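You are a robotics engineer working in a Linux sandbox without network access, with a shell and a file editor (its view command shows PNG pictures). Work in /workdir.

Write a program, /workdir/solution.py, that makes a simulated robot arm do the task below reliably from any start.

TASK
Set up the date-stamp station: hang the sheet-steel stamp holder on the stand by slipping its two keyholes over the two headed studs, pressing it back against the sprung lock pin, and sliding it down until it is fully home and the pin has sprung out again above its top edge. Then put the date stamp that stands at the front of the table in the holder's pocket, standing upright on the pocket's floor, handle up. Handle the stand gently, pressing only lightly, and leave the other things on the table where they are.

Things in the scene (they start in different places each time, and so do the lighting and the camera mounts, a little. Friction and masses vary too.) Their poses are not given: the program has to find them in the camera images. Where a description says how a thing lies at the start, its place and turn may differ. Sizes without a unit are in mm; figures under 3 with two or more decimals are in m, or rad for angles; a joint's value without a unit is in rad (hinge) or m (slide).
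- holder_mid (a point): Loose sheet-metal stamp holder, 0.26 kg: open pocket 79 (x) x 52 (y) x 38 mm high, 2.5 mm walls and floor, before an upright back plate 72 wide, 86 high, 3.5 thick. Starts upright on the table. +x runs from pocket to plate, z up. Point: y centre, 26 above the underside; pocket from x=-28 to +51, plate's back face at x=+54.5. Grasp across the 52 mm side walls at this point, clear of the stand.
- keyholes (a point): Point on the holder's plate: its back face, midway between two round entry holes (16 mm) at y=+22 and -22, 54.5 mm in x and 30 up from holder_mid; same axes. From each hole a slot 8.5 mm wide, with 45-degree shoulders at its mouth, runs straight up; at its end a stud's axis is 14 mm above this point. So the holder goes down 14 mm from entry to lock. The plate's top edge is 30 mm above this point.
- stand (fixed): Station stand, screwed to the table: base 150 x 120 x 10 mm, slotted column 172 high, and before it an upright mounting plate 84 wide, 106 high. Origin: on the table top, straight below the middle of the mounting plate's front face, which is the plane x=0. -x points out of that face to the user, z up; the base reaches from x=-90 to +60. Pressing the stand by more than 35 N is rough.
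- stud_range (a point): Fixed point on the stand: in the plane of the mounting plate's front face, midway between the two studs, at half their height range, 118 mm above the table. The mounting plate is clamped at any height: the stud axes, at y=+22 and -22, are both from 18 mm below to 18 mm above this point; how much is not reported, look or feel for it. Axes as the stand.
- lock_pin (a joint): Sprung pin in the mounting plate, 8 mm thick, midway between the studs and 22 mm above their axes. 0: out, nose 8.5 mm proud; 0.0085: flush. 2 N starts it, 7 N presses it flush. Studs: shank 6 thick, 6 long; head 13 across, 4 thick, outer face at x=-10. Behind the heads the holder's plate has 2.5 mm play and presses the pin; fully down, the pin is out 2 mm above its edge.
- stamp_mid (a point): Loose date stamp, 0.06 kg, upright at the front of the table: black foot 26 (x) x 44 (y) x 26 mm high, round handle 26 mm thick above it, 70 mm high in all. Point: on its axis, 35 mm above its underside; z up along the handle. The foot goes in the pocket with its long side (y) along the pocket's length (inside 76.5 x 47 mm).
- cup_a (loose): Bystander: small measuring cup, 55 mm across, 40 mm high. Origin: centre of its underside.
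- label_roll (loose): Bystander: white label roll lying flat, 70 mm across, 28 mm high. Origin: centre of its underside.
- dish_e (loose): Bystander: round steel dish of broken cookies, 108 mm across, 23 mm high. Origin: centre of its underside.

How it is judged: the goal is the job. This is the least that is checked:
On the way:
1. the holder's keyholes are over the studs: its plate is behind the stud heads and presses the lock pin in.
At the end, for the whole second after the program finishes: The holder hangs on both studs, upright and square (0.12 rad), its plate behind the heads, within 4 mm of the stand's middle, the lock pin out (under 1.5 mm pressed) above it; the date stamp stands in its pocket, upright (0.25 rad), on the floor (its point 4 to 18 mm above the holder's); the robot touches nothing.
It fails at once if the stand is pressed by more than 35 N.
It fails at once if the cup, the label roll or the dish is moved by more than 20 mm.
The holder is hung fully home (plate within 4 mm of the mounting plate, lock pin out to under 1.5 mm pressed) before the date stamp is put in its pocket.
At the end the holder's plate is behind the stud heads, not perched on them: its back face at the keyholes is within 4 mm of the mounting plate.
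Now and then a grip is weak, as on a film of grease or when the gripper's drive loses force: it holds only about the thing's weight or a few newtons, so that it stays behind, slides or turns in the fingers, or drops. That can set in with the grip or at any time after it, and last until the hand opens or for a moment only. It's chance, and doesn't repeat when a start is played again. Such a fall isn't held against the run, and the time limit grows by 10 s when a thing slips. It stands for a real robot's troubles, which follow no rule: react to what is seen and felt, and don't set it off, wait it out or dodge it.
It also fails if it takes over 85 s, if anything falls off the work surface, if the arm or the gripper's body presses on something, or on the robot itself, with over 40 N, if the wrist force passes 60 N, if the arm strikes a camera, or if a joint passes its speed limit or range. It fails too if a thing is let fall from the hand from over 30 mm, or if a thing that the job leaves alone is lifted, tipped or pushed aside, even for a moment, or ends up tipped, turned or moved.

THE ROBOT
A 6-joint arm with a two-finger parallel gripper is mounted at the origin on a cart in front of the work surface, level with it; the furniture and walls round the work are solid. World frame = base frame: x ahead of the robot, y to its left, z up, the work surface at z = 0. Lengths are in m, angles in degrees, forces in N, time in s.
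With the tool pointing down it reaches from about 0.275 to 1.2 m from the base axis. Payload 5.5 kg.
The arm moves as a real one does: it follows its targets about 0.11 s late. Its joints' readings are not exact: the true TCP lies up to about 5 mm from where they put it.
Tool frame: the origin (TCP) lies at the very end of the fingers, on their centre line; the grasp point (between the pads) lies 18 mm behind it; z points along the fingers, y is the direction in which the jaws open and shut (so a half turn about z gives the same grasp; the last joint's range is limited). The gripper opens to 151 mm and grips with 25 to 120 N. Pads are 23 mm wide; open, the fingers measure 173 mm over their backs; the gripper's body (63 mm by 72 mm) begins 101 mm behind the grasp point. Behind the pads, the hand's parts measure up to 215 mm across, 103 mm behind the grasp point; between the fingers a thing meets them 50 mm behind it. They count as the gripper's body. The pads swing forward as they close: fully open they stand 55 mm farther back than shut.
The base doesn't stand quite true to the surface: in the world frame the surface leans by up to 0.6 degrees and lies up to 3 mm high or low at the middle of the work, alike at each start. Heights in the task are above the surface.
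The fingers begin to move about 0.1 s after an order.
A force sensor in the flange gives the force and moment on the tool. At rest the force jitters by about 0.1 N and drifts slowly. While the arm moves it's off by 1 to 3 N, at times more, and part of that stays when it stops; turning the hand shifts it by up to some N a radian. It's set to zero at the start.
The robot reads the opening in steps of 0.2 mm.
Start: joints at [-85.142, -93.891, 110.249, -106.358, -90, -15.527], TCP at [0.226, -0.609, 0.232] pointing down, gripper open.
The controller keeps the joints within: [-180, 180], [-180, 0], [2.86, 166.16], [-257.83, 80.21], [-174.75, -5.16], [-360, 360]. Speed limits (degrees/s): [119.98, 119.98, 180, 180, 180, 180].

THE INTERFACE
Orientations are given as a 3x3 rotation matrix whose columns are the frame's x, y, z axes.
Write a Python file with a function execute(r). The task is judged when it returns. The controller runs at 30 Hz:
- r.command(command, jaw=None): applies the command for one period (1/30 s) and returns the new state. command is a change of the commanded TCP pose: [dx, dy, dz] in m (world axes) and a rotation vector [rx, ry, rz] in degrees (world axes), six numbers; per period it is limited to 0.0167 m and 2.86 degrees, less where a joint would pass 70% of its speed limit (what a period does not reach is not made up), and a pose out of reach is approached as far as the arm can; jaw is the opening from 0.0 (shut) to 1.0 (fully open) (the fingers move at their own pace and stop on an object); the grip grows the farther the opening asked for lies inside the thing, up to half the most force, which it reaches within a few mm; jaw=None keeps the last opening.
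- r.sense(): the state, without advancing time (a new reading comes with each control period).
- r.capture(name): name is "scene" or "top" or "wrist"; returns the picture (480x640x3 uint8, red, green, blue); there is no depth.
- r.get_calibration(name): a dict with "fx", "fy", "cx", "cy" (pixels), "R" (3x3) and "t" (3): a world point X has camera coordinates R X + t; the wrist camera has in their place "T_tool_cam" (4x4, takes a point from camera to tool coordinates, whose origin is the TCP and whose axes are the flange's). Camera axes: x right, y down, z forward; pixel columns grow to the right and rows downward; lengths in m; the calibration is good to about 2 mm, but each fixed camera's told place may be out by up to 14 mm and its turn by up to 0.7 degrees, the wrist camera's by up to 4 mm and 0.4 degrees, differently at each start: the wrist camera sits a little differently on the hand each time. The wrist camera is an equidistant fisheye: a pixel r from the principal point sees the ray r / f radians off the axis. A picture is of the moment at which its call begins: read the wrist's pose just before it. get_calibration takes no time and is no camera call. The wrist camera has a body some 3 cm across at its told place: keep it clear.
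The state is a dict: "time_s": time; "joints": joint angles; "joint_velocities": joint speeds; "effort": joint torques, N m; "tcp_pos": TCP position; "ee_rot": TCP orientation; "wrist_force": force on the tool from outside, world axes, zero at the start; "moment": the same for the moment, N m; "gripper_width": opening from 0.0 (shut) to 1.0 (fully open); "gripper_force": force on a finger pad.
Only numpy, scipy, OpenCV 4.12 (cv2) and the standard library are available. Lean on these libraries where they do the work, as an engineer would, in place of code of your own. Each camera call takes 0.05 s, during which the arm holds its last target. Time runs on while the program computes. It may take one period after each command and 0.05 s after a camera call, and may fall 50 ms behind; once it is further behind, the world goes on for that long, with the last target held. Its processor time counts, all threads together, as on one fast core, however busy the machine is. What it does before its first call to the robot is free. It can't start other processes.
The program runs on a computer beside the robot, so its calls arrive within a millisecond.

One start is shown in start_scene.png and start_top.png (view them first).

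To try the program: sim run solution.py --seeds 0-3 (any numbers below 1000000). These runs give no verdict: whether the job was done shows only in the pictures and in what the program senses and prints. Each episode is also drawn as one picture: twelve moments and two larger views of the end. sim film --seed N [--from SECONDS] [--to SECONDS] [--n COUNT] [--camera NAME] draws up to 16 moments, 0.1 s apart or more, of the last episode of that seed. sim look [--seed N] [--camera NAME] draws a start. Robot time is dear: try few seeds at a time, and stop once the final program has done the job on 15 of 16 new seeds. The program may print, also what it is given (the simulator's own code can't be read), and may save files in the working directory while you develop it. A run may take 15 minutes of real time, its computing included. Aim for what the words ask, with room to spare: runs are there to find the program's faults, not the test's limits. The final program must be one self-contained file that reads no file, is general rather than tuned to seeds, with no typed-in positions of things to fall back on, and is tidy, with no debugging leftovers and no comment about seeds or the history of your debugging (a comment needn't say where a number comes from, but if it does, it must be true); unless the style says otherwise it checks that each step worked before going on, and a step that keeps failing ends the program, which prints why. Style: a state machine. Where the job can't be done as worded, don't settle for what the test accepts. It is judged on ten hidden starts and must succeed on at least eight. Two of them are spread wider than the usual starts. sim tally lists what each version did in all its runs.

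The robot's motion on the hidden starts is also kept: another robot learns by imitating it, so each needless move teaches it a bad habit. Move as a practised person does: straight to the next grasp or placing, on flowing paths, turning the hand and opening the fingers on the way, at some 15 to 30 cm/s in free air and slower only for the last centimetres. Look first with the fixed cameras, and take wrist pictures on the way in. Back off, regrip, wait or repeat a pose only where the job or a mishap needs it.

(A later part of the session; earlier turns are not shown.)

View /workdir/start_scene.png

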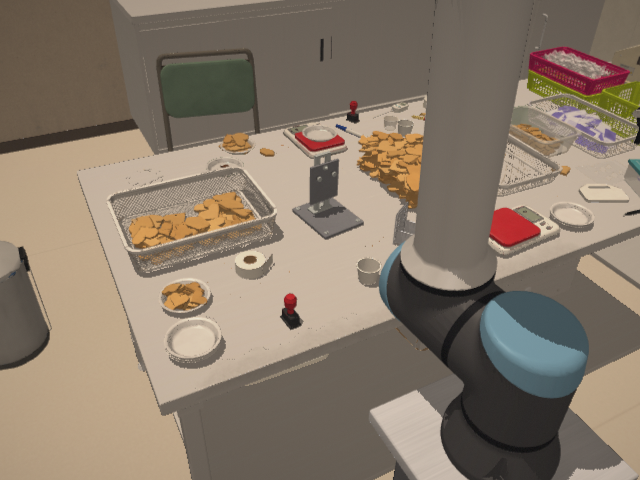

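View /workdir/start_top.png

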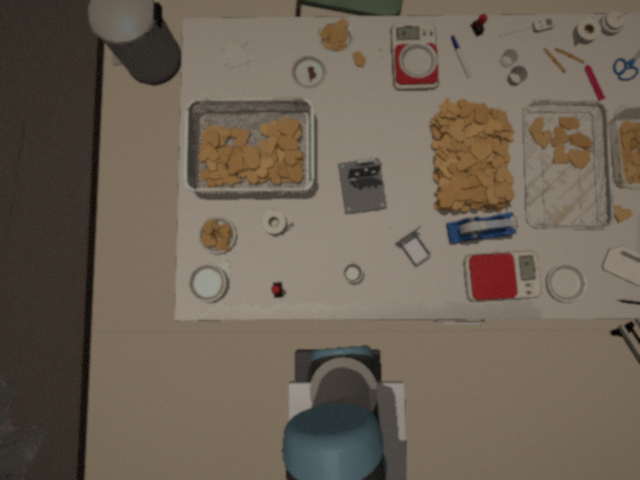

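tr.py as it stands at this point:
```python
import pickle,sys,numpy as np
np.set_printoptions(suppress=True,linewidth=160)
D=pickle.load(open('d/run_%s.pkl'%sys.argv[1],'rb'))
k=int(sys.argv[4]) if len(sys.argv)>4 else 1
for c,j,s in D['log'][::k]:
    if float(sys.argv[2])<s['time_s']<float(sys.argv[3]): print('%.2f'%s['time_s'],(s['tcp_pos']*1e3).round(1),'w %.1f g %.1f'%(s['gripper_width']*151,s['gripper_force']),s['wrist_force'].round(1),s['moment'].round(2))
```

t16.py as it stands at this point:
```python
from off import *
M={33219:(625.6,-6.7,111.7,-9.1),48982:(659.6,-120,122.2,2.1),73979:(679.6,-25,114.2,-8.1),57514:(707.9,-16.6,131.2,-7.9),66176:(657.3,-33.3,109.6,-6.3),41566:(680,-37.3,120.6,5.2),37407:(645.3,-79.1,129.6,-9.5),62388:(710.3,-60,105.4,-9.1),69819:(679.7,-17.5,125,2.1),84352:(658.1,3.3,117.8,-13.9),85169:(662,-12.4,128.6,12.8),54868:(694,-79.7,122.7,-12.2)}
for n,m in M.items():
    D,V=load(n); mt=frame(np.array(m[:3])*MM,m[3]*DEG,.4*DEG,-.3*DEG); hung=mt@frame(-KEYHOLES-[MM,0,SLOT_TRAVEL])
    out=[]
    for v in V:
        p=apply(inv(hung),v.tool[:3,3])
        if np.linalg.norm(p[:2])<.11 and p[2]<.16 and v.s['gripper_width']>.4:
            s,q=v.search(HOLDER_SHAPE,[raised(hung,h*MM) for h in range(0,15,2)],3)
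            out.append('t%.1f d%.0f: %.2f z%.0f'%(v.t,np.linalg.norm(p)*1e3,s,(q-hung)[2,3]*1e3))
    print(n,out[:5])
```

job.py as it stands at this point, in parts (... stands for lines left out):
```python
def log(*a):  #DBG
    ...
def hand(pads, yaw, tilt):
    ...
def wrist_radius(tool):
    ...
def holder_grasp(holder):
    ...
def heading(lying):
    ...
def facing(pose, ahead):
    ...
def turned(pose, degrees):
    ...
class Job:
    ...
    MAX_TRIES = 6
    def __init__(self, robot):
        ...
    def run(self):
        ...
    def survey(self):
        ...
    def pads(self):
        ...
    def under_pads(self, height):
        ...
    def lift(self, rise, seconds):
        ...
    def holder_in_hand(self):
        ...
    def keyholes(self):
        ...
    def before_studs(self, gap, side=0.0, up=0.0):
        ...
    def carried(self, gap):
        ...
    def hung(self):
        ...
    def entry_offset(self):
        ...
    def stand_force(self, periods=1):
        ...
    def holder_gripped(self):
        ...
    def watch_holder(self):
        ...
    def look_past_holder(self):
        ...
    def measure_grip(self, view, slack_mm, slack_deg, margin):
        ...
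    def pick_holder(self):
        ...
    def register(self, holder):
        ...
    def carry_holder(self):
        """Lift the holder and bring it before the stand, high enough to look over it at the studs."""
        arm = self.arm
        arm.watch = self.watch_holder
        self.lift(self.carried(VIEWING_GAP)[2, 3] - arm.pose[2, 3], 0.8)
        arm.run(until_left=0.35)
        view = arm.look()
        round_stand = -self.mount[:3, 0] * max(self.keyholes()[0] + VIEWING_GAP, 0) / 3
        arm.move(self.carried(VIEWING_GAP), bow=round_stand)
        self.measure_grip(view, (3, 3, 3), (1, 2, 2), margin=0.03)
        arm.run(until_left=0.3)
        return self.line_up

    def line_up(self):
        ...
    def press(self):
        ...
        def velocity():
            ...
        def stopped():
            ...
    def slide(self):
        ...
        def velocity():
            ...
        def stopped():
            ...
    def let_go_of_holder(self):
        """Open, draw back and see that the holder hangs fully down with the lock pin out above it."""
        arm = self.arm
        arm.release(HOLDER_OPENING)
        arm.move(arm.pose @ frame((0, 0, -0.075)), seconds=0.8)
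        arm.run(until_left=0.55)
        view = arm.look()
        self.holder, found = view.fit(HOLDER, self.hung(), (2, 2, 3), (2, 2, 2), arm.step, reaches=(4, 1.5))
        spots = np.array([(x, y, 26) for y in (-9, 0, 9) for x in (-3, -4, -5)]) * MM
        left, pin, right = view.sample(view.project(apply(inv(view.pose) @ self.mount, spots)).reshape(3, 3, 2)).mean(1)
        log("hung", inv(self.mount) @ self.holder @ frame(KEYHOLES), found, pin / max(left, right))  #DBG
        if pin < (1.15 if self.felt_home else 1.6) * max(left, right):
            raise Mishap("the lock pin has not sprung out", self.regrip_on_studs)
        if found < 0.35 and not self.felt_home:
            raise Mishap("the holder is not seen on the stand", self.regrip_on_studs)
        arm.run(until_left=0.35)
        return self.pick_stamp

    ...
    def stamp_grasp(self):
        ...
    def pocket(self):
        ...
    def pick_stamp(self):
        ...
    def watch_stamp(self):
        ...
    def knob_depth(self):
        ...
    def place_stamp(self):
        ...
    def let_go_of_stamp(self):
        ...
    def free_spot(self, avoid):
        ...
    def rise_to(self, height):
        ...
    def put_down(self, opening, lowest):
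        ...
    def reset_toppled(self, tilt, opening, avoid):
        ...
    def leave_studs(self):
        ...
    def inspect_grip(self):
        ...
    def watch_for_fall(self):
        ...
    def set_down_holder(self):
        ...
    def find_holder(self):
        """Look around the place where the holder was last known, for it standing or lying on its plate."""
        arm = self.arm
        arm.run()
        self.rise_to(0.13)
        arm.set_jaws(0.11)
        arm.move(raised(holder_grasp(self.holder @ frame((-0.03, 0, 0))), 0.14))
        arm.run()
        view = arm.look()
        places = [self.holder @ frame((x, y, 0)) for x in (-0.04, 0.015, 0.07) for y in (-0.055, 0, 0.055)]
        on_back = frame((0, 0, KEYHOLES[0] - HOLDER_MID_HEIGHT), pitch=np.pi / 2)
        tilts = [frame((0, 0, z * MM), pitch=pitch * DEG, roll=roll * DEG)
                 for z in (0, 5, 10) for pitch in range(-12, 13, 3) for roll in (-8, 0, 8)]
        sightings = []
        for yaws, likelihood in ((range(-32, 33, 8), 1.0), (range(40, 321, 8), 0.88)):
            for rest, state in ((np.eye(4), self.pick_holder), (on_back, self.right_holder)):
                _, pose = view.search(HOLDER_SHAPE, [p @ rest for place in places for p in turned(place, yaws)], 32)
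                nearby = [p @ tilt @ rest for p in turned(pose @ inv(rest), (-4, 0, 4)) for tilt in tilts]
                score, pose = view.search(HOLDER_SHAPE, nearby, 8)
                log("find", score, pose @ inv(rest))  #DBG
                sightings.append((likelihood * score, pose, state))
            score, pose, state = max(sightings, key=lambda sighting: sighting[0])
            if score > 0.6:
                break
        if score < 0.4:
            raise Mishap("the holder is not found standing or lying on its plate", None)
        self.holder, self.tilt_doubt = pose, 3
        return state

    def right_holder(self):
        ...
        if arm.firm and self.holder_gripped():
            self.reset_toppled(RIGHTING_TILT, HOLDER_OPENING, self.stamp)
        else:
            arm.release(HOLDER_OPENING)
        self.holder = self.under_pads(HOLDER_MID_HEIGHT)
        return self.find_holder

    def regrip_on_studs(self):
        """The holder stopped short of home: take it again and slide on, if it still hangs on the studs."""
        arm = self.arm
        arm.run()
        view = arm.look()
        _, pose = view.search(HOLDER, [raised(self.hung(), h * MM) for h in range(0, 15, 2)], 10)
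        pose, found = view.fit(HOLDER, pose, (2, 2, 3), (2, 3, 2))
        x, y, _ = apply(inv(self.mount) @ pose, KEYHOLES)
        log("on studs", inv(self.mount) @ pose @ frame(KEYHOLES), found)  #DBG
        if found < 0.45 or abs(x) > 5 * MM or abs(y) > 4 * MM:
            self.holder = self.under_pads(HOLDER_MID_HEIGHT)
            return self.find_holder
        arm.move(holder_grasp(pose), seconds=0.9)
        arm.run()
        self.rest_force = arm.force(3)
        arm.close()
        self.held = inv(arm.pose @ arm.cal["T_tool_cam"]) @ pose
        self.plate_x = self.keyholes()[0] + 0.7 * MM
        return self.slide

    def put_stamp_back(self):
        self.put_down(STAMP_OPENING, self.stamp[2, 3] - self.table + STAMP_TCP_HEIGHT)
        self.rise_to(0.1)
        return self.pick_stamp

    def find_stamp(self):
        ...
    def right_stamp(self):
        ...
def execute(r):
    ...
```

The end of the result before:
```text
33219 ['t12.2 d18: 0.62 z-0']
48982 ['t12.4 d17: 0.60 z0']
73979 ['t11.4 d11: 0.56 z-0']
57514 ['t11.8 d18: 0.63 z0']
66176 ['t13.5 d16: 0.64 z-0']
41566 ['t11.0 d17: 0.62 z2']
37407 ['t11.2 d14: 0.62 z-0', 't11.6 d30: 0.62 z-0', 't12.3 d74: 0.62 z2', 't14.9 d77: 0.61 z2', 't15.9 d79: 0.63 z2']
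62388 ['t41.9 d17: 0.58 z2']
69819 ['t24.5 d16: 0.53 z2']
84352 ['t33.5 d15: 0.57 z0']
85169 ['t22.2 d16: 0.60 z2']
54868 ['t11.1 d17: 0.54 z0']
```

```bash
cd /workdir && sed -e "s/if np.linalg.norm(p\[:2\])<.11 and p\[2\]<.16 and v.s\['gripper_width'\]>.4:/if (np.linalg.norm(p[:2])<.2 and p[2]<.2 and v.s['gripper_width']>.4 and v.t<17 and np.linalg.norm(p)>.04 and n!=37407) or (v.t<8 and .04<np.linalg.norm(p[:2])<.11):/" t16.py > t17.py; python t17.py
```

```text
33219 ['t3.8 d197: 0.13 z10', 't7.1 d75: 0.02 z14']
48982 ['t3.7 d186: 0.12 z14', 't7.0 d69: 0.03 z14']
73979 ['t7.5 d70: 0.01 z0']
57514 ['t6.6 d82: 0.12 z4']
66176 ['t3.4 d166: 0.08 z14', 't4.0 d169: 0.13 z10', 't6.3 d80: 0.12 z14']
41566 ['t3.4 d193: 0.02 z6', 't5.9 d81: 0.11 z2']
37407 ['t6.1 d78: 0.11 z6']
62388 ['t3.3 d182: 0.15 z14', 't3.9 d124: 0.07 z-0', 't6.0 d89: 0.16 z14', 't6.7 d51: 0.11 z12']
69819 ['t5.9 d75: 0.18 z14', 't6.6 d44: 0.15 z14', 't15.4 d189: 0.11 z12', 't16.4 d192: 0.10 z12', 't17.0 d159: 0.11 z6']
84352 ['t7.3 d194: 0.09 z0']
85169 ['t3.3 d175: 0.16 z8', 't12.9 d177: 0.09 z4', 't14.1 d179: 0.08 z10', 't14.7 d143: 0.12 z10']
54868 ['t3.6 d138: 0.10 z2', 't5.8 d88: 0.11 z12', 't6.5 d54: 0.07 z0']
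```

```bash
cd /workdir && python - <<'E'
l=open('lib.py').read(); j=open('job.py').read()
def rep(s,a,b):
    assert s.count(a)==1,(a,s.count(a)); return s.replace(a,b)
a=j.index("        self.holder, found = view.fit(HOLDER, self.hung()"); b=j.index("        arm.run(until_left=0.35)\n        return self.pick_stamp")
j=j[:a]+'''        on_studs = [raised(self.hung(), h * MM) for h in range(0, 15, 2)]
        score, self.holder = view.search(HOLDER_SHAPE, on_studs, 3, arm.step)
        if score < 0.33:
            self.holder = self.under_pads(HOLDER_MID_HEIGHT)
            raise Mishap("the holder is not seen on the stand", self.find_holder)
        spots = np.array([(x, y, 26) for y in (-9, 0, 9) for x in (-3, -4, -5)]) * MM
        pixels = view.project(apply(inv(view.pose) @ self.mount, spots))
        left, pin, right = view.sample(pixels.reshape(3, 3, 2)).mean(1)
        log("hung", score, inv(self.hung()) @ self.holder, pin / max(left, right))  #DBG
        if pin < (1.15 if self.felt_home else 1.5) * max(left, right):
            raise Mishap("the lock pin has not sprung out", self.regrip_on_studs)
'''+j[b:]
a=j.index("    def regrip_on_studs"); b=j.index("    def put_stamp_back")
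j=j[:a]+'''    def regrip_on_studs(self):
        """The holder stopped short of home: take it again and ease it down until the studs bear it."""
        arm = self.arm
        arm.move(holder_grasp(self.holder), seconds=0.9)
        arm.run()
        arm.close()
        home = holder_grasp(self.hung())[2, 3]
        borne = arm.lower(home - 4 * MM, 0.004, load=6)
        self.felt_home = borne and arm.firm and arm.pose[2, 3] < home + 2.5 * MM
        log("regrip", borne, (arm.pose[2, 3] - home) * 1e3)  #DBG
        return self.let_go_of_holder

'''+j[b:]
j=rep(j,'''        arm.move(raised(holder_grasp(self.holder @ frame((-0.03, 0, 0))), 0.14))
''','''        last = frame(np.r_[self.holder[:2, 3], self.table + HOLDER_MID_HEIGHT], np.arctan2(*self.holder[:2, 1] * [-1, 1]))
        arm.move(raised(holder_grasp(last @ frame((-0.03, 0, 0))), 0.14))
''')
j=rep(j,"places = [self.holder @ frame((x, y, 0))","places = [last @ frame((x, y, 0))")
j=j.replace('''        last = frame(np.r_[self.holder[:2, 3], self.table + HOLDER_MID_HEIGHT], np.arctan2(*self.holder[:2, 1] * [-1, 1]))
''','''        yaw = np.arctan2(-self.holder[0, 1], self.holder[1, 1])
        last = frame(np.r_[self.holder[:2, 3], self.table + HOLDER_MID_HEIGHT], yaw)
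''')
open('lib.py','w').write(l); open('job.py','w').write(j)
E
cat lib.py job.py wrap.py once.py > dev.py; sim run dev.py --seeds 141 | grep -v -E '^    (h0|h1|m |m0|stamp|foot|knob|\[)'; cat job.py
```

```text
seed 141: ran (22.49 s, 0.91 s of it while the program computed)
  peaks (forces smoothed over 0.04 s; joint_speed as a share of its limit): {'wrist_N': 28.8, 'joint_speed': 0.32}
  printed:
    == 0.0 survey
    == 0.0 pick_holder
    == 4.82 carry_holder
    pivot? 0.66 [1.5, -1.2, 0.4, 0.5, -0.0, 0.1] 0.84
    grip [1.5, -1.2, 0.4, 0.5, -0.0, 0.1] 0.84
    == 6.01 line_up
    grip [0.0, -0.0, -0.1, -0.0, 0.0, 0.0] 0.9
    == 7.46 press
    pressed [0.24, 0.05, -0.39] [-12.69, -0.14, 2.25]
    == 8.76 slide
    slid [-0.21, -0.23, -14.59] [-0.78, 0.39, 3.92]
    == 10.92 let_go_of_holder
    hung 0.6 [1.2, -0.0, 0.0, 0.0, 0.0, -0.0] 1.7
    let_go_of_holder: forced; going on with regrip_on_studs.
    == 11.61 regrip_on_studs
    regrip 1.0 0.02
    == 13.04 let_go_of_holder
    hung 0.61 [1.2, -0.6, 0.0, 0.0, 0.0, -0.0] 1.69
    == 13.72 pick_stamp
    == 16.64 place_stamp
    depth -13.45 -13.43
    floor 1.0 0.17 [-1.6, 0.42, 5.64]
    == 20.18 let_go_of_stamp
    Done: the holder is locked on the stand and the stamp stands in its pocket.
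    d/run_37407.pkl
seed 141 drawn, picture: /workdir/pics/film_52_141.png
1 run


# ---------------------------------------------------------------- the job

def log(*a):  #DBG
    print(*[np.r_[x[:3, 3] * 1e3, np.degrees(angles(x))].round(1).tolist() if getattr(x, "shape", 0) == (4, 4) else np.round(np.array(x, float), 2).tolist() if not isinstance(x, (str, type(None))) else x for x in a])  #DBG
def hand(pads, yaw, tilt):
    """Tool pose with the pads' centre at a point and the fingers leaning forward by tilt."""
    return frame(pads, yaw, -tilt) @ DOWN @ frame(-PAD)


def wrist_radius(tool):
    return norm((tool[:3, 3] - WRIST_TO_TCP * tool[:3, 2])[:2])


def holder_grasp(holder):
    """Across the side walls at holder_mid, leaning as much as the arm's inner reach allows."""
    poses = [holder @ hand((0, 0, 2 * MM), 0, share * HAND_TILT) for share in np.linspace(1, 0.4, 7)]
    return next((pose for pose in poses if wrist_radius(pose) > MIN_WRIST_RADIUS), poses[-1])


def heading(lying):
    """The direction in which a toppled thing's top points."""
    return np.arctan2(lying[1, 2], lying[0, 2])


def facing(pose, ahead):
    """The upright pose or its half turn, whichever faces nearer to ahead."""
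    return frame(pose[:3, 3], ahead + (angles(pose)[0] - ahead + np.pi / 2) % np.pi - np.pi / 2)


def turned(pose, degrees):
    return [pose @ frame(yaw=a * DEG) for a in degrees]


class Job:
    """Each state is a method that returns the next state or raises a Mishap."""
    MAX_TRIES = 6

    def __init__(self, robot):
        self.robot, self.arm = robot, Arm(robot)
        self.stand = self.mount = self.holder = self.stamp = None       # poses in the world
        self.places = self.room = None  # the table's free space
        self.table = 0.0                # its height
        self.registered = False         # the overhead camera's error has been taken out
        self.tilt_doubt = 0.5           # degrees by which the loose holder may lean more or less than thought
        self.held = None                # the gripped holder's pose in the camera's frame
        self.rest_force = None          # wrist force with the holder hanging free before the studs
        self.plate_x = 0.0              # where the mounting plate was felt, in the studs' frame
        self.felt_home = False          # the slots' ends were felt to meet the studs
        self.misses = 0

    def run(self):
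        state, visits, trouble = self.survey, Counter(), None
        while state:
            visits[state] += 1
            if visits[state] > self.MAX_TRIES:
                print(f"Stopped: {state.__name__} was tried {self.MAX_TRIES} times; last trouble: {trouble}.")
                return
            log("==", self.arm.state["time_s"], state.__name__)  #DBG
            self.robot.now = state.__name__  #DBG
            try:
                state = state()
            except Mishap as mishap:
                self.arm.watch = None
                self.arm.brake()
                if mishap.state is None:
                    print(f"Stopped in {state.__name__}: {mishap}.")
                    return
                print(f"{state.__name__}: {mishap}; going on with {mishap.state.__name__}.")
                state, trouble = mishap.state, mishap
        print("Done: the holder is locked on the stand and the stamp stands in its pocket.")

    def survey(self):
        top = Overhead(self.robot)
        self.stand, self.holder, self.stamp = top.stand(), top.holder(), top.stamp()
        log(self.stand, self.holder, self.stamp)  #DBG
        for name, pose in (("stand", self.stand), ("holder", self.holder), ("stamp", self.stamp)):
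            if pose is None:
                raise Mishap(f"the overhead camera does not see the {name}", self.survey)
        self.places, self.room = top.room(self.holder)
        self.mount = raised(self.stand, STUD_HEIGHT)
        return self.pick_holder

    # ---- shared helpers

    def pads(self):
        return apply(self.arm.pose, PAD)

    def under_pads(self, height):
        """The pose at height above the table, under the pads and facing as the hand does."""
        return frame(np.r_[self.pads()[:2], self.table + height], angles(self.arm.pose)[0])

    def lift(self, rise, seconds):
        """Go up, drawing back first if the pads are close to the stand."""
        x, y, _ = apply(inv(self.stand), self.pads())
        away = self.stand[:3, 0] * (np.clip(-0.1 - x, -0.045, 0) if abs(y) < 0.1 else 0)
        self.arm.move(frame(away + [0, 0, rise]) @ self.arm.pose, seconds=seconds, bow=away / 4)

    def holder_in_hand(self):
        return self.arm.pose @ self.arm.cal["T_tool_cam"] @ self.held

    def keyholes(self):
        """Where the gripped holder's keyholes are, in the studs' frame."""
        return apply(inv(self.mount) @ self.holder_in_hand(), KEYHOLES)

    def before_studs(self, gap, side=0.0, up=0.0):
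        """Tool pose that puts the keyholes gap before the mounting plate."""
        return self.mount @ frame(np.array([-gap, side, up]) - KEYHOLES) @ inv(self.arm.cal["T_tool_cam"] @ self.held)

    def carried(self, gap):
        """Tool pose that holds the holder at carrying height, gap before the mounting plate."""
        height = self.table + CARRY_CLEARANCE + HOLDER_MID_HEIGHT + KEYHOLES[2]
        return self.before_studs(gap, up=height - self.mount[2, 3])

    def hung(self):
        """The holder's pose when it is fully home."""
        return self.mount @ frame(-KEYHOLES - [1 * MM, 0, SLOT_TRAVEL])

    def entry_offset(self):
        """Side and up offset of the keyholes: after repeated misses, beside the measured place."""
        return np.array([(0, 0), (0, 0), (0, 1.8), (0, -1.8), (1.8, 0), (-1.8, 0)][self.misses % 6]) * MM

    def stand_force(self, periods=1):
        return (self.arm.force(periods) - self.rest_force) @ self.mount[:3, :3]

    def holder_gripped(self):
        return abs(self.arm.opening - HOLDER_WIDTH) < 5 * MM

    def watch_holder(self):
        if not (self.arm.firm and self.holder_gripped()):
            raise Mishap("the grip on the holder gave way", self.inspect_grip)

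    def look_past_holder(self):
        view = self.arm.look()
        view.hide_behind(HOLDER, self.held)
        return view

    def measure_grip(self, view, slack_mm, slack_deg, margin):
        """Update the holder's pose in the hand. If the last one no longer fits, it has pivoted between the pads."""
        before, pause = view.pose @ self.held, self.arm.step
        pose, found = view.fit(HOLDER, before, slack_mm, slack_deg, pause, reaches=(1.5, 1.5))
        if found < 0.85:
            _, pivoted = view.search(HOLDER, [before @ frame(pitch=a * DEG) for a in range(-6, 17, 2)], 10, pause)
            pivoted, share = view.fit(HOLDER, pivoted, (3, 3, 3), (1, 2, 2), pause, reaches=(3, 2, 1.5))
            log("pivot?", found, inv(before) @ pivoted, share)  #DBG
            if share > found + margin:
                pose, found = pivoted, share
        log("grip", inv(before) @ pose, found)  #DBG
        if found < 0.5 or norm((pose - before)[:3, 3]) > 8 * MM:
            raise Mishap("the holder has shifted in the fingers", self.set_down_holder)
        self.held = inv(view.pose) @ pose

    # ---- hanging the holder

    def pick_holder(self):
        arm = self.arm
        hover = raised(holder_grasp(self.holder), 0.11)
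        start, end = arm.pose[:3, 3] * [1, 1, 0], hover[:3, 3] * [1, 1, 0]
        middle, length = (start + end) / 2, norm(end - start)
        round_base = unit(middle) * np.clip(norm(end) + 0.03 - norm(middle), 0, length / 8)
        arm.set_jaws(HOLDER_OPENING)
        arm.move(hover, bow=round_base + [0, 0, length / 40])
        arm.run(until_left=0.5)
        view = arm.look()
        score, pose = view.search(HOLDER, turned(self.holder, (-8, -4, 0, 4, 8)), 45, arm.step)
        pose, found = view.fit(HOLDER, pose, (10, 10, 3), (self.tilt_doubt, self.tilt_doubt, 6), arm.step)
        log("h0", score, pose, found)  #DBG
        if found < 0.5:
            raise Mishap("the holder is not where it was expected", self.find_holder)
        grasp = holder_grasp(pose)
        arm.move(grasp, seconds=1.15, bow=np.r_[grasp[:2, 3] - arm.goal[:2], 0] / 4)
        arm.run(until_left=0.75)
        view = arm.look()
        pose = frame(pose[:3, 3], angles(pose)[0], *angles(self.holder)[1:])
        _, pose = view.search(HOLDER, [raised(pose, h * MM) for h in (0, -6, 6)], 8, arm.step)
        pose, found = view.fit(HOLDER, pose, (5, 5, 5), (self.tilt_doubt, self.tilt_doubt, 3), arm.step)
        log("h1", pose, found)  #DBG
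        if found < 0.5:
            raise Mishap("the pictures of the holder disagree", self.find_holder)
        self.register(pose)
        self.holder = pose
        arm.correct(holder_grasp(self.holder))
        arm.run()
        arm.close()
        self.held = inv(arm.pose @ arm.cal["T_tool_cam"]) @ self.holder
        if not (arm.firm and self.holder_gripped()):
            arm.release(HOLDER_OPENING)
            raise Mishap("no firm grip on the holder", self.pick_holder)
        return self.carry_holder

    def register(self, holder):
        """The first close look at the holder shows the overhead camera's error; take it out of the rest."""
        if not self.registered:
            self.registered = True
            error = np.r_[(holder - self.holder)[:2, 3], holder[2, 3] - HOLDER_MID_HEIGHT]
            self.stand, self.mount, self.stamp = frame(error) @ np.array([self.stand, self.mount, self.stamp])
            self.places, self.table = self.places + error[:2], error[2]

    def carry_holder(self):
        """Lift the holder and bring it before the stand, high enough to look over it at the studs."""
        arm = self.arm
        arm.watch = self.watch_holder
        self.lift(self.carried(VIEWING_GAP)[2, 3] - arm.pose[2, 3], 0.8)
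        arm.run(until_left=0.35)
        view = arm.look()
        round_stand = -self.mount[:3, 0] * max(self.keyholes()[0] + VIEWING_GAP, 0) / 3
        arm.move(self.carried(VIEWING_GAP), bow=round_stand)
        self.measure_grip(view, (3, 3, 3), (1, 2, 2), margin=0.03)
        arm.run(until_left=0.3)
        return self.line_up

    def line_up(self):
        """Measure the studs on the way in and bring the keyholes just before their heads."""
        arm = self.arm
        arm.watch = self.watch_holder
        view = self.look_past_holder()
        arm.move(self.carried(VIEWING_GAP - 16 * MM), seconds=0.8)
        for yaws, heights in (((-4, 0, 4), range(-20, 21, 10)), (range(-10, 11, 2), range(-24, 25, 6))):
            guesses = [raised(stand, STUD_HEIGHT + h * MM) for stand in turned(self.stand, yaws) for h in heights]
            _, mount = view.search(MOUNT, guesses, 36, arm.step)
            mount, found = view.fit(MOUNT, mount, (10, 10, 10), (1, 1, 5), arm.step, reaches=(5.5, 3.5, 1.5))
            log("m0", self.stand, mount, found)  #DBG
            if found > 0.65:
                break
        if found < 0.55:
            raise Mishap("the studs are not seen", self.inspect_grip)
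        self.mount = mount
        self.stand = frame(np.r_[mount[:2, 3], self.table], angles(mount)[0])
        arm.move(self.before_studs(15 * MM), seconds=1.05)
        sightings = []
        for left in (0.7, 0.4):
            arm.run(until_left=left)
            view = self.look_past_holder()
            _, mount = view.search(MOUNT, [mount], 10)
            mount, found = view.fit(MOUNT, mount, (5, 5, 5), (1, 1, 3), arm.step, reaches=(3.5, 1.5))
            log("m", mount, found)  #DBG
            sightings.append(mount[:3, 3])
            if found < 0.55:
                raise Mishap("the pictures of the studs disagree", self.inspect_grip)
            if len(sightings) == 1:
                self.measure_grip(view, (2, 2, 0.3), (0.3, 2, 0.3), margin=0.2)
        self.mount = frame(np.mean(sightings, 0), *angles(mount))
        arm.correct(self.before_studs(13 * MM, *self.entry_offset()))
        arm.run()
        return self.press

    def press(self):
        """Slip the keyholes over the heads and press the pin in until the plates touch."""
        arm = self.arm
        self.rest_force = arm.force(3)

        def velocity():
            at = self.keyholes()
            ahead = np.interp(at[0], [-4.5 * MM, -2.5 * MM], [0.015, 0.006])
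            return self.mount[:3, :3] @ np.r_[ahead, 3 * (self.entry_offset() - at[1:])]

        def stopped():
            x, force = self.keyholes()[0], self.stand_force()
            pin = np.interp(x, [-10 * MM, -8.5 * MM, 0], [0.5, 2.5, 7])
            return -force[0] > pin + 2.5 or norm(force) > 14 or x > 4 * MM

        arm.feel(velocity, stopped, 4.0)
        self.plate_x = self.keyholes()[0]
        log("pressed", self.keyholes() * 1e3, self.stand_force())  #DBG
        if self.plate_x < -4 * MM:
            self.misses += 1
            raise Mishap("the keyholes did not pass over the stud heads", self.inspect_grip)
        if self.plate_x > 4 * MM:
            raise Mishap("the holder yields in the fingers", self.set_down_holder)
        return self.slide

    def slide(self):
        """Slide down, clear of the mounting plate and yielding sideways, until the studs bear the holder."""
        arm = self.arm
        arm.watch = None                # going on down is the way to keep the holder, whatever the grip does

        def velocity():
            x, _, z = self.keyholes()
            down = np.interp(-z, [0, 1.5 * MM, 9.5 * MM, 12 * MM], [0.007, 0.012, 0.012, 0.0035])
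            return self.mount[:3, :3] @ [3 * (self.plate_x - 0.7 * MM - x), 0.0005 * self.stand_force(2)[1], -down]

        def stopped():
            z, force = self.keyholes()[2], self.stand_force()
            return force[2] > (3.0 if z < -12.5 * MM else 7.0) or norm(force) > 18 or z < -SLOT_TRAVEL - 3 * MM

        arm.feel(velocity, stopped, 5.0)
        log("slid", self.keyholes() * 1e3, self.stand_force())  #DBG
< truncated lines 319-332 >
...h * MM) for h in range(0, 15, 2)]
        score, self.holder = view.search(HOLDER_SHAPE, on_studs, 3, arm.step)
        if score < 0.33:
            self.holder = self.under_pads(HOLDER_MID_HEIGHT)
            raise Mishap("the holder is not seen on the stand", self.find_holder)
        spots = np.array([(x, y, 26) for y in (-9, 0, 9) for x in (-3, -4, -5)]) * MM
        pixels = view.project(apply(inv(view.pose) @ self.mount, spots))
        left, pin, right = view.sample(pixels.reshape(3, 3, 2)).mean(1)
        log("hung", score, inv(self.hung()) @ self.holder, pin / max(left, right))  #DBG
        if pin < (1.15 if self.felt_home else 1.5) * max(left, right):
            raise Mishap("the lock pin has not sprung out", self.regrip_on_studs)
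        arm.run(until_left=0.35)
        return self.pick_stamp

    # ---- placing the stamp

    def stamp_grasp(self):
        """Straight down on the knob, with the jaws across the foot's short side."""
        return raised(self.stamp, STAMP_TCP_HEIGHT) @ DOWN

    def pocket(self):
        """The stamp's pose when it stands in the hung holder."""
        return self.hung() @ frame(POCKET_SPOT)

    def pick_stamp(self):
        arm = self.arm
        self.stamp = facing(self.stamp, angles(self.mount)[0])
        arm.set_jaws(STAMP_OPENING)
        arm.move(self.stamp_grasp() @ frame((-0.035, 0, -0.08)))
        arm.run(until_left=0.35)
        view = arm.look()
        arm.move(raised(self.stamp_grasp(), 0.042), seconds=0.75)
        knob = view.knob(self.stamp[:3, 3] + [0, 0, KNOB_HEIGHT], 0.04)
        if knob is None:
            raise Mishap("the stamp is not where it was expected", self.find_stamp)
        guess = frame(knob - [0, 0, KNOB_HEIGHT], angles(self.stamp)[0])
        score, foot = view.search(FOOT, turned(guess, range(0, 180, 12)), 4, arm.step)
        log("stamp", self.stamp, guess, score, foot)  #DBG
        if score < 0.4:
            raise Mishap("the stamp's foot is not under its knob", self.find_stamp)
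        foot, _ = view.fit(FOOT, foot, (3, 3, 1), (0.5, 0.5, 8), arm.step, reaches=(3, 2))
        log("foot", foot)  #DBG
        self.stamp = facing(frame(guess[:3, 3], angles(foot)[0]), arm.goal[3])
        turn = abs(angles(self.stamp)[0] - arm.goal[3])
        arm.move(self.stamp_grasp(), seconds=max(0.8, 0.6 + turn / TURN_RATE),
                 bow=np.r_[self.stamp[:2, 3] - arm.goal[:2], 0] / 5)
        arm.run()
        arm.close()
        if not (arm.firm and 18 * MM < arm.opening < 30 * MM):
            arm.release(STAMP_OPENING)
            raise Mishap("no firm grip on the stamp", self.pick_stamp)
        return self.place_stamp

    def watch_stamp(self):
        """A weak grip may still carry the light stamp, but is not trusted while it can be put back."""
        arm = self.arm
        if arm.opening < 12 * MM:
            self.stamp = self.under_pads(0)
            raise Mishap("the stamp slipped out", self.find_stamp)
        if not arm.firm and norm(arm.pose[:3, 3] - self.stamp_grasp()[:3, 3]) < 0.02:
            raise Mishap("the grip on the stamp gave way", self.put_stamp_back)

    def knob_depth(self):
        """How far down the fingers the gripped knob sits, or None if it is not seen."""
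        view = self.arm.look()
        knob = view.knob(apply(view.tool, np.array([0, 0, STAMP_TCP_HEIGHT - KNOB_HEIGHT])), 0.03)
        if knob is None:
            return None
        eye, seen = apply(inv(view.tool), np.array([view.pose[:3, 3], knob]))
        return eye[2] + (seen[2] - eye[2]) * eye[0] / (eye[0] - seen[0])

    def place_stamp(self):
        arm = self.arm
        arm.watch = self.watch_stamp
        floor = self.pocket() @ frame((0, 0, STAMP_TCP_HEIGHT)) @ DOWN
        above = raised(floor, 62 * MM)
        self.lift(65 * MM, 0.7)
        arm.step()
        gripped_at = self.knob_depth()
        arm.run(until_left=0.35)
        arm.move(above, bow=(0, 0, abs(above[2, 3] - arm.goal[2]) / 4))
        arm.run(until_left=0.35)
        depth = self.knob_depth()
        log("depth", gripped_at and gripped_at * 1e3, depth and depth * 1e3)  #DBG
        slid = 25 * MM if None in (depth, gripped_at) else np.clip(depth - gripped_at, 0, 25 * MM)
        arm.move(raised(floor, 4 * MM + 1.3 * slid), seconds=0.95)
        arm.run()
        touched = arm.lower(floor[2, 3] - 9 * MM, 0.009, load=1.5)
        log("floor", touched, (arm.pose - floor)[2, 3] * 1e3, arm.force() - arm.forces[-6])  #DBG
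        return self.let_go_of_stamp

    def let_go_of_stamp(self):
        arm = self.arm
        arm.release(STAMP_OPENING)
        arm.move(raised(arm.pose, 0.06), seconds=0.7)
        arm.run(until_left=0.2)
        expected = apply(self.pocket(), np.array([0, 0, KNOB_HEIGHT]))
        knob = arm.look().knob(expected, 0.012)
        log("knob", None if knob is None else (knob - expected) * 1e3)  #DBG
        if knob is None:
            self.stamp = self.under_pads(0)
            raise Mishap("the stamp does not stand where it was put", self.find_stamp)
        arm.run()
        return None

    # ---- recovery

    def free_spot(self, avoid):
        """A roomy place near the hand and away from avoid, at a reach that suits a leaning hand."""
        merit = (np.minimum(self.room, 0.08) - 0.05 * norm(self.places - self.pads()[:2], axis=1)
                 - 0.2 * np.maximum(0.2 - norm(self.places - avoid[:2, 3], axis=1), 0))
        in_reach = (abs(self.places[:, 0] - 0.44) < 0.05) & (abs(self.places[:, 1]) < 0.3)
        return self.places[in_reach][merit[in_reach].argmax()]

    def rise_to(self, height):
        rise = max(self.table + height - self.pads()[2], 0)
        self.lift(rise, 0.5 + rise / 0.2)
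        self.arm.run(until_left=0.25)

    def put_down(self, opening, lowest):
        """Lower what is in the fingers until the table bears it, and let go."""
        self.arm.run()
        self.arm.lower(self.table + lowest, 0.015, load=4)
        self.arm.release(opening)

    def reset_toppled(self, tilt, opening, avoid):
        """Take a gripped, toppled thing to a free spot and put it down there with the hand leaning by tilt."""
        arm = self.arm
        spot = self.free_spot(avoid)
        yaw = -np.copysign(65 * DEG, spot[1])       # puts the leaning hand's wrist to the side of the base
        self.rise_to(0.13)
        arm.move(hand(np.r_[spot, self.table + 0.13], yaw, 0))
        arm.run(until_left=0.4)
        if arm.opening > 12 * MM:
            arm.move(hand(np.r_[spot, self.table + (0.075 if tilt else 0.045)], yaw, tilt), speed=0.1)
            self.put_down(opening, 0)

    def leave_studs(self):
        self.arm.run()
        x, y, _ = self.keyholes()
        if x > -20 * MM and abs(y) < 60 * MM:
            self.arm.move(frame(self.mount[:3, 0] * (-30 * MM - x)) @ self.arm.pose, seconds=0.6)
            self.arm.run()

    def inspect_grip(self):
        """Carry on, measuring the holder anew, if the fingers press firmly on it; else set it down."""
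        arm = self.arm
        self.leave_studs()
        if not (arm.firm and self.holder_gripped()):
            return self.set_down_holder
        x, y, _ = self.keyholes()
        if x > -CHECKING_GAP and abs(y) < 20 * MM and self.pads()[2] > self.table + 0.06:
            arm.watch = self.watch_holder
            arm.move(self.carried(CHECKING_GAP), bow=(0, 0, 10 * MM))
            arm.run(until_left=0.3)
        return self.carry_holder

    def watch_for_fall(self):
        if not self.holder_gripped():
            self.holder = self.under_pads(HOLDER_MID_HEIGHT)
            raise Mishap("the holder slipped out", self.find_holder)

    def set_down_holder(self):
        """Put the holder down, where it was picked up or on a free spot, to take it anew."""
        arm = self.arm
        self.leave_studs()
        self.watch_for_fall()
        arm.watch = self.watch_for_fall
        at_pick_up = norm(self.pads()[:2] - self.holder[:2, 3]) < 0.02
        barely_lifted = at_pick_up and self.pads()[2] < self.holder[2, 3] + 0.02
        if not at_pick_up:
            spot = self.free_spot(self.stamp)
            self.rise_to(0.115)
            arm.move(holder_grasp(frame(np.r_[spot, self.table + 0.11], angles(arm.pose)[0])), speed=0.15)
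            arm.run()
        if self.pads()[2] > self.table + 0.09:
            arm.move(raised(arm.pose, self.table + 0.09 - self.pads()[2]), speed=0.04)
        self.put_down(HOLDER_OPENING, 6 * MM)
        if barely_lifted:
            return self.pick_holder
        self.holder = self.under_pads(HOLDER_MID_HEIGHT)
        return self.find_holder

    def find_holder(self):
        """Look around the place where the holder was last known, for it standing or lying on its plate."""
        arm = self.arm
        arm.run()
        self.rise_to(0.13)
        arm.set_jaws(0.11)
        yaw = np.arctan2(-self.holder[0, 1], self.holder[1, 1])
        last = frame(np.r_[self.holder[:2, 3], self.table + HOLDER_MID_HEIGHT], yaw)
        arm.move(raised(holder_grasp(last @ frame((-0.03, 0, 0))), 0.14))
        arm.run()
        view = arm.look()
        places = [last @ frame((x, y, 0)) for x in (-0.04, 0.015, 0.07) for y in (-0.055, 0, 0.055)]
        on_back = frame((0, 0, KEYHOLES[0] - HOLDER_MID_HEIGHT), pitch=np.pi / 2)
        tilts = [frame((0, 0, z * MM), pitch=pitch * DEG, roll=roll * DEG)
                 for z in (0, 5, 10) for pitch in range(-12, 13, 3) for roll in (-8, 0, 8)]
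        sightings = []
        for yaws, likelihood in ((range(-32, 33, 8), 1.0), (range(40, 321, 8), 0.88)):
            for rest, state in ((np.eye(4), self.pick_holder), (on_back, self.right_holder)):
                _, pose = view.search(HOLDER_SHAPE, [p @ rest for place in places for p in turned(place, yaws)], 32)
                nearby = [p @ tilt @ rest for p in turned(pose @ inv(rest), (-4, 0, 4)) for tilt in tilts]
                score, pose = view.search(HOLDER_SHAPE, nearby, 8)
                log("find", score, pose @ inv(rest))  #DBG
                sightings.append((likelihood * score, pose, state))
            score, pose, state = max(sightings, key=lambda sighting: sighting[0])
            if score > 0.6:
                break
        if score < 0.4:
            raise Mishap("the holder is not found standing or lying on its plate", None)
        self.holder, self.tilt_doubt = pose, 3
        return state

    def right_holder(self):
        """Take the lying holder from above and turn it far enough to settle on its floor."""
        arm = self.arm
        grasp = hand(self.holder[:3, 3], heading(self.holder), -10 * DEG)
        arm.set_jaws(HOLDER_OPENING)
        arm.move(raised(grasp, 0.07))
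        arm.run()
        if arm.lower(grasp[2, 3], 0.015, load=4):
            raise Mishap("something is in the way of the hand", self.find_holder)
        arm.close()
        if arm.firm and self.holder_gripped():
            self.reset_toppled(RIGHTING_TILT, HOLDER_OPENING, self.stamp)
        else:
            arm.release(HOLDER_OPENING)
        self.holder = self.under_pads(HOLDER_MID_HEIGHT)
        return self.find_holder

    def regrip_on_studs(self):
        """The holder stopped short of home: take it again and ease it down until the studs bear it."""
        arm = self.arm
        arm.move(holder_grasp(self.holder), seconds=0.9)
        arm.run()
        arm.close()
        home = holder_grasp(self.hung())[2, 3]
        borne = arm.lower(home - 4 * MM, 0.004, load=6)
        self.felt_home = borne and arm.firm and arm.pose[2, 3] < home + 2.5 * MM
        log("regrip", borne, (arm.pose[2, 3] - home) * 1e3)  #DBG
        return self.let_go_of_holder

    def put_stamp_back(self):
        self.put_down(STAMP_OPENING, self.stamp[2, 3] - self.table + STAMP_TCP_HEIGHT)
        self.rise_to(0.1)
        return self.pick_stamp

    def find_stamp(self):
        """Look around the place where the stamp was last known: in the pocket, standing or lying."""
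        arm = self.arm
        arm.run()
        self.rise_to(0.17)
        arm.set_jaws(0.11)
        lookout = frame(self.stamp[:3, 3], angles(self.mount)[0]) @ frame((-0.06, 0, 0.18)) @ DOWN
        arm.move(lookout)
        arm.run()
        view = arm.look()
        in_pocket = view.knob(apply(self.pocket(), np.array([0, 0, KNOB_HEIGHT])), 0.04)
        if in_pocket is not None:
            x, y, _ = apply(inv(self.hung()), in_pocket)
            if abs(x - 13 * MM) < 18 * MM and abs(y) < 11 * MM:
                return None
            raise Mishap("the stamp leans in the pocket or lies on its rim", None)
        sightings = []
        knob = view.knob(np.r_[self.stamp[:2, 3], self.table + KNOB_HEIGHT], 0.25)
        if knob is not None:
            poses = turned(frame(knob - [0, 0, KNOB_HEIGHT]), range(0, 180, 10))
            sightings.append((*view.search(FOOT, poses, 4), self.pick_stamp))
        handle = view.knob(np.r_[self.stamp[:2, 3], self.table + 13 * MM], 0.25)
        if handle is not None:
            poses = [p @ frame((-52 * MM, 0, rise), pitch=np.pi / 2) @ frame(yaw=spin)
                     for p in turned(frame(handle), range(0, 360, 8)) for rise, spin in ((0, np.pi / 2), (9 * MM, 0))]
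            sightings.append((*view.search(FOOT, poses, 5), self.right_stamp))
        log("find", *[x for s in sightings for x in (s[0], s[1][:3, 3] * 1e3)])  #DBG
        score, pose, state = max(sightings, key=lambda sighting: sighting[0], default=(0, None, None))
        if score < 0.4:
            raise Mishap("the stamp is not found standing or lying on the table", None)
        self.stamp = pose
        return state

    def right_stamp(self):
        """Take the lying stamp by its knob and stand it up; without room to lean, first move it to a free spot."""
        arm = self.arm
        knob = np.r_[apply(self.stamp, np.array([0, 0, KNOB_HEIGHT - 3 * MM]))[:2], self.table + 0.05]
        leaning = frame(knob, heading(self.stamp), 26 * DEG) @ DOWN
        under_hand, camera = apply(leaning, np.array([(0, 0, -0.05), (0.1, 0, -0.22)]))[:, :2]
        can_lean = (self.room[norm(self.places - under_hand, axis=1).argmin()] > 0.04
                    and norm(camera - self.stand[:2, 3]) > 0.09 and wrist_radius(leaning) > MIN_WRIST_RADIUS)
        arm.set_jaws(46 * MM)
        grasp = leaning if can_lean else frame(knob, heading(self.stamp)) @ DOWN
        arm.move(raised(grasp, 0.07))
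        arm.run(until_left=0.3)
        arm.move(grasp, speed=0.12)
        arm.run()
        if arm.lower(self.table + (8 if can_lean else 4.5) * MM, 0.015, load=3):
            raise Mishap("something is in the way of the hand", self.find_stamp)
        if arm.close() > 15 * MM and arm.firm:
            self.reset_toppled(RIGHTING_TILT if can_lean else 0, STAMP_OPENING, self.stand)
        else:
            arm.release(STAMP_OPENING)
        self.stamp = self.under_pads(0)
        return self.find_stamp


def execute(r):
    Job(r).run()
```

```bash
cd /workdir && python tr.py 37407 12.4 13.2; head -3 t6.txt; cat t6.py
```

```text
12.41 [596.8 -70.8  70.4] w 65.9 g 0.0 [-0.2 -4.4 -2.6] [0.14 0.88 0.11]
12.44 [597.3 -70.9  68.9] w 65.9 g 0.0 [-0.7 -4.5 -2.1] [0.13 0.89 0.11]
12.47 [597.6 -71.   67.8] w 65.9 g 0.0 [-0.6 -4.5 -2. ] [0.14 0.9  0.09]
12.51 [597.9 -71.1  67.1] w 65.9 g 0.0 [-0.7 -4.7 -1.2] [0.14 0.88 0.11]
12.54 [598.1 -71.1  66.7] w 65.9 g 0.0 [-0.7 -4.9 -1.3] [0.15 0.9  0.1 ]
12.57 [598.2 -71.1  66.4] w 65.9 g 0.0 [-0.6 -4.8 -1.1] [0.13 0.89 0.11]
12.61 [598.2 -71.1  66.3] w 65.9 g 0.0 [-0.7 -5.  -1. ] [0.13 0.9  0.1 ]
12.64 [598.3 -71.2  66.3] w 62.2 g 0.0 [-0.5 -5.  -1.2] [0.12 0.88 0.11]
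12.68 [598.3 -71.2  66.3] w 57.1 g 0.0 [-0.5 -5.  -1.4] [0.14 0.9  0.1 ]
12.71 [598.4 -71.1  66.3] w 51.8 g 6.7 [-3.4  1.3  4.5] [0.97 1.59 0.29]
12.74 [598.3 -71.2  66.4] w 50.5 g 58.5 [-15.5  -1.6  15.8] [1.09 4.14 0.09]
12.78 [598.3 -71.2  66.4] w 50.5 g 59.4 [-13.1  -2.2  12.2] [0.99 3.84 0.06]
12.81 [598.3 -71.2  66.5] w 50.5 g 59.5 [-12.3  -2.5  11.4] [0.92 3.7  0.05]
12.84 [598.3 -71.2  66.5] w 50.5 g 59.6 [-12.1  -2.7  11.2] [0.89 3.64 0.04]
12.88 [598.3 -71.2  66.5] w 50.5 g 59.6 [-12.   -2.7  10.9] [0.88 3.61 0.03]
12.91 [598.3 -71.2  66.5] w 50.5 g 59.6 [-11.9  -2.6  10.9] [0.87 3.6  0.04]
12.94 [598.3 -71.2  66.5] w 50.5 g 59.6 [-12.9  -2.4  12. ] [0.93 3.77 0.06]
12.97 [598.3 -71.2  66.4] w 50.5 g 59.8 [-15.1  -1.7  14.9] [1.13 4.24 0.08]
13.01 [598.3 -71.2  66.4] w 50.5 g 60.2 [-17.5  -0.8  18.5] [1.33 4.88 0.11]
13.04 [598.3 -71.3  66.3] w 50.5 g 60.7 [-20.2  -0.3  21.7] [1.47 5.46 0.14]
13.07 [598.3 -71.3  66.3] w 50.5 g 60.7 [-19.5  -0.3  20.6] [1.44 5.33 0.13]
13.11 [598.3 -71.2  66.4] w 50.5 g 60.2 [-16.1  -1.5  15.9] [1.14 4.59 0.07]
13.14 [598.3 -71.2  66.4] w 50.5 g 59.9 [-14.2  -2.   13.4] [0.98 4.15 0.03]
13.18 [598.3 -71.2  66.3] w 54.2 g 0.0 [-0.9 -4.8 -1.4] [0.11 0.99 0.08]
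100 [0.73 0.68] [650.   5. -12.] [445. 230.  35.] [ 520. -153.   60.]
101 [0.85 0.77] [658. -38.   0.] [425. -92.   0.] [415. 196. -30.]
102 [0.9  0.77] [572. -65.  -6.] [ 398. -280.   14.] [425. 203.  50.]
from off import *
c=pickle.load(open('d/start_0_871.pkl','rb'))['top_c']
class R:
    def __init__(s,im):s.im=im
    def capture(s,n):return s.im
    def get_calibration(s,n):return c
A=[];SC=[]
SC=Overhead.scores
for i in range(100,196):
    top=Overhead(R(cv2.imread('looks/%d.png'%i)[...,::-1].copy())); SC.clear()
    P=[top.stand(),top.holder(),top.stamp()]
    print(i,np.round(SC,2),*[None if p is None else show(p)[[0,1,3]].round() for p in P])
    im=np.clip(top.map(0.02)[...,::-1]*1.4,0,255).astype(np.uint8).copy()
    for p in P:
        if p is None: continue
        a,b=((apply(p,np.array([[0,0,0],[.06,0,0]]))[:,:2]-top.CORNER)/top.CELL).astype(int)
        cv2.line(im,tuple(a),tuple(b),(0,255,0),1)
    A.append(np.rot90(im.transpose(1,0,2),2)[60:245,50:350][::1,::1])
cv2.imwrite('a.png',cv2.resize(np.vstack([np.hstack(A[i:i+8]) for i in range(0,96,8)]),None,fx=.83,fy=.83))
```

```bash
cd /workdir && python - <<'E'
j=open('job.py').read()
a='''        arm.close()
        home = holder_grasp(self.hung())[2, 3]
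        borne = arm.lower(home - 4 * MM, 0.004, load=6)
'''
assert a in j
j=j.replace(a,'''        rest = arm.force(2)
        arm.close()
        home = holder_grasp(self.hung())[2, 3]
        borne = (arm.force() - rest)[2] > 8 or arm.lower(home - 4 * MM, 0.004, load=6)
''')
open('job.py','w').write(j)
E
python - <<'E'
import re,numpy as np
R=np.array([[float(x) for x in re.findall(r'-?\d+\.?\d*',l)] for l in open('/workdir/t6.txt')])
np.set_printoptions(suppress=True,linewidth=150)
print(R.min(0),R.max(0),sep='\n')
r=np.hypot(R[:,6],R[:,7]); 
for i in np.argsort(r)[:5]: print('near',R[i],r[i])
d=np.hypot(R[:,6]-R[:,3],R[:,7]-R[:,4])
for i in np.argsort(d)[:4]: print('close to stand',R[i],d[i])
d=np.hypot(R[:,9]-R[:,3],R[:,10]-R[:,4])
for i in np.argsort(d)[:4]: print('stamp close to stand',R[i],d[i])
d=np.hypot(R[:,9]-R[:,6],R[:,10]-R[:,7])
for i in np.argsort(d)[:4]: print('stamp close to holder',R[i],d[i])
d=np.hypot(R[:,9],R[:,10])
for i in np.argsort(d)[:3]: print('stamp near',R[i],d[i])
E
```

```text
[ 100.      0.72    0.54  530.   -135.    -12.    340.   -280.    -14.    336.   -260.    -90.  ]
[195.     0.93   0.86 698.    70.    12.   512.   288.    35.   535.   293.    80.  ]
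near [ 139.      0.87    0.54  605.   -125.    -12.    362.    -45.     -7.    336.    276.      0.  ] 364.78623877553275
near [ 144.      0.82    0.75  612.   -102.    -12.    358.   -142.     28.    486.    172.    -90.  ] 385.133743003648
near [ 194.      0.92    0.76  662.    -42.      0.    345.    178.      0.    431.   -104.     40.  ] 388.2125706362431
near [ 149.      0.88    0.86  605.    -52.      6.    370.   -125.     35.    415.    121.     10.  ] 390.5444917035702
near [ 118.      0.9     0.82  635.    -70.    -12.    360.   -155.     28.    514.    175.    -10.  ] 391.95025194532025
close to stand [123.     0.87   0.7  682.   -50.   -12.   502.   -60.     0.   372.   220.    70.  ] 180.27756377319946
close to stand [ 145.      0.85    0.82  582.   -112.    -12.    408.    -62.     21.    525.    276.      0.  ] 181.0414317221337
close to stand [ 148.      0.88    0.78  658.   -120.      6.    475.   -150.     -7.    504.    172.      0.  ] 185.4427135263071
close to stand [ 119.      0.9     0.76  605.     -5.    -12.    440.     82.    -14.    433.   -183.    -20.  ] 186.53149868051776
stamp close to stand [110.     0.86   0.66 545.   -92.     0.   350.   218.    21.   410.   -70.   -90.  ] 136.7808466123821
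stamp close to stand [ 175.      0.92    0.81  595.   -110.    -12.    432.    145.      0.    449.   -101.     10.  ] 146.27713423498562
stamp close to stand [ 160.      0.81    0.67  638.    -68.      6.    445.    245.    -14.    497.   -122.    -40.  ] 150.98675438593943
stamp close to stand [ 185.      0.82    0.69  585.   -125.     -6.    405.    158.      0.    460.   -211.    -50.  ] 151.72672803431834
stamp close to holder [182.     0.89   0.82 612.    -2.    -6.   422.    78.     0.   457.   -76.    40.  ] 157.9271984174987
stamp close to holder [128.     0.9    0.64 685.     8.     0.   472.    90.    28.   487.   -69.   -40.  ] 159.70597985047397
stamp close to holder [ 189.      0.87    0.82  678.   -115.      6.    490.    -88.    -14.    527.     93.      0.  ] 184.74306482247175
stamp close to holder [195.     0.9    0.81 640.   -72.    -6.   400.   -88.    21.   413.   113.   -20.  ] 201.41995928904365
stamp near [ 164.      0.86    0.62  648.   -115.    -12.    372.   -162.    -14.    341.    205.    -70.  ] 397.8768653742009
stamp near [ 106.      0.83    0.75  610.    -68.     -6.    450.    112.     -7.    342.   -206.     60.  ] 399.2492955535426
stamp near [ 133.      0.76    0.66  582.   -130.      0.    380.   -238.     28.    380.    148.     30.  ] 407.80387442985386
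```

```bash
cd /workdir && python - <<'E'
j=open('job.py').read()
def rep(s,a,b):
    assert s.count(a)==1,(a,s.count(a)); return s.replace(a,b)
j=rep(j,'''        self.lift(65 * MM, 0.7)
''','''        x, y, z = apply(inv(above @ DOWN), arm.pose[:3, 3])
        rise = np.interp(np.hypot(x, y), [0.12, 0.22], [-z, 65 * MM])   # from close by, clear the pocket's rim first
        self.lift(rise, 0.45 + rise / 0.26)
''')
j=rep(j,'''        arm.move(above, bow=(0, 0, abs(above[2, 3] - arm.goal[2]) / 4))
''','''        round_stand = -self.mount[:3, 0] * max(x, 0) / 3
        arm.move(above, bow=round_stand + [0, 0, abs(above[2, 3] - arm.goal[2]) / 4])
''')
j=rep(j,'''    def place_stamp(self):
''','''    def place_stamp(self):
        """Carry the stamp over the pocket and lower it until the floor bears it."""
''')
j=rep(j,'''    def pick_stamp(self):
''','''    def pick_stamp(self):
        """Find the knob and the foot's turn on the way down, and grip the knob."""
''')
j=rep(j,'''    def pick_holder(self):
''','''    def pick_holder(self):
        """Measure the holder twice on the way down, and grip it."""
''')
j=rep(j,'''    def let_go_of_stamp(self):
''','''    def let_go_of_stamp(self):
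        """Open, rise and see that the knob stands over the middle of the pocket."""
''')
j=rep(j,"        score, pose = view.search(HOLDER, turned(self.holder","        _, pose = view.search(HOLDER, turned(self.holder")
j=rep(j,'log("h0", score, pose','log("h0", pose')
j=rep(j,"        touched = arm.lower(floor","        arm.lower(floor")
j=rep(j,'log("floor", touched, ','log("floor", ')
j=rep(j,'''for x in a])  #DBG
def hand''','''for x in a])  #DBG
def hand''')
open('job.py','w').write(j)
E
cat lib.py job.py wrap.py > dev.py; sim run dev.py --seeds 110,139 | grep -v -E '^    (==|\[)'
cat lib.py job.py | grep -v '#DBG' > solution.py; python -m pyflakes solution.py; python -m pycodestyle --max-line-length=120 solution.py; awk 'length>120{print FILENAME":"NR": "length}' solution.py; wc -l solution.py
```

```text
seed 110: ran (28.16 s, 0.66 s of it while the program computed)
  peaks (forces smoothed over 0.04 s; joint_speed as a share of its limit): {'wrist_N': 11.61, 'joint_speed': 0.46}
  printed:
    h0 [385.6, 197.7, 30.2, 21.4, 0.3, -0.3] 0.98
    h1 [386.1, 197.5, 31.0, 21.6, 0.2, -0.5] 0.9
    grip [0.1, -0.1, -0.3, 0.1, 0.2, 0.1] 0.91
    m0 [601.1, -110.0, 5.0, 0.0, 0.0, 0.0] [599.0, -108.2, 127.8, -0.2, 0.3, -0.4] 0.93
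    m [599.1, -108.1, 127.3, -0.2, 0.5, -0.4] 0.94
    pivot? 0.81 [0.0, -0.0, 0.4, 0.0, -0.0, 0.2] 0.81
    grip [-0.0, -0.0, 0.1, 0.0, 0.1, 0.2] 0.81
    m [599.2, -108.0, 127.8, -0.3, 0.4, -0.4] 0.89
    pressed [0.15, 0.04, -0.3] [-13.05, -0.05, 2.42]
    slid [-0.33, -0.24, -14.56] [-0.78, 0.27, 3.87]
    hung 0.6 [0.6, 0.0, 0.0, 0.0, 0.0, -0.0] 2.84
    stamp [460.8, -91.3, 5.0, -90.0, 0.0, 0.0] [460.5, -92.5, 5.0, -90.0, 0.0, 0.0] 0.61 [460.8, -94.3, 5.0, -90.0, 0.0, 0.0]
    foot [460.1, -93.1, 4.5, -92.9, 0.1, -0.2]
    place_stamp: the grip on the stamp gave way; going on with put_stamp_back.
    stamp [460.5, -92.5, 5.0, 87.1, 0.0, 0.0] [459.9, -95.6, 5.0, 87.1, 0.0, 0.0] 0.77 [458.8, -96.3, 5.0, 87.1, 0.0, 0.0]
    foot [459.1, -96.3, 4.9, 86.3, -0.0, -0.0]
    depth -14.74 -14.59
    floor -1.15 [-1.47, 0.85, 6.46]
    knob [-0.1, 0.25, 0.0]
    Done: the holder is locked on the stand and the stamp stands in its pocket.
    d/run_46794.pkl
seed 139: ran (21.32 s, 0.79 s of it while the program computed)
  peaks (forces smoothed over 0.04 s; joint_speed as a share of its limit): {'wrist_N': 11.97, 'joint_speed': 0.36}
  printed:
    h0 [413.5, -63.4, 31.2, -2.7, 0.5, -0.5] 0.97
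    h1 [413.9, -63.3, 31.8, -2.7, 0.3, -0.8] 0.97
    grip [0.4, 0.3, -0.5, 0.0, 0.3, -0.0] 0.92
    m0 [661.4, -133.3, 5.8, -12.0, 0.0, 0.0] [666.2, -131.1, 136.2, -12.5, 0.5, -0.8] 0.86
    m [666.2, -130.8, 136.4, -12.5, 0.4, -0.9] 0.91
    pivot? 0.83 [0.2, 0.2, 1.2, 0.1, -0.4, -0.4] 0.88
    grip [0.1, 0.1, 0.4, 0.1, -0.1, -0.1] 0.83
    m [666.2, -130.7, 136.9, -12.5, 0.4, -0.8] 0.87
    pressed [0.4, 0.04, -0.35] [-12.95, -0.6, 3.15]
    slid [0.01, -0.19, -13.98] [0.03, 0.55, 3.7]
    hung 0.63 [1.2, -0.6, 0.0, 0.0, 0.0, 0.0] 3.03
    stamp [367.3, 261.5, 5.8, 10.0, 0.0, 0.0] [374.6, 267.0, 5.8, 10.0, 0.0, 0.0] 0.61 [374.6, 267.0, 5.8, 10.0, 0.0, 0.0]
    foot [374.2, 266.6, 5.5, 15.1, 0.0, 0.2]
    depth -13.94 -13.69
    floor 0.58 [-2.06, 0.33, 7.7]
    knob [-0.51, 0.51, 0.0]
    Done: the holder is locked on the stand and the stamp stands in its pocket.
    d/run_45258.pkl
seed 110 drawn, picture: /workdir/pics/film_54_110.png
seed 139 drawn, picture: /workdir/pics/film_54_139.png
2 run
1203 solution.py
python3.13: No module named pycodestyle
```

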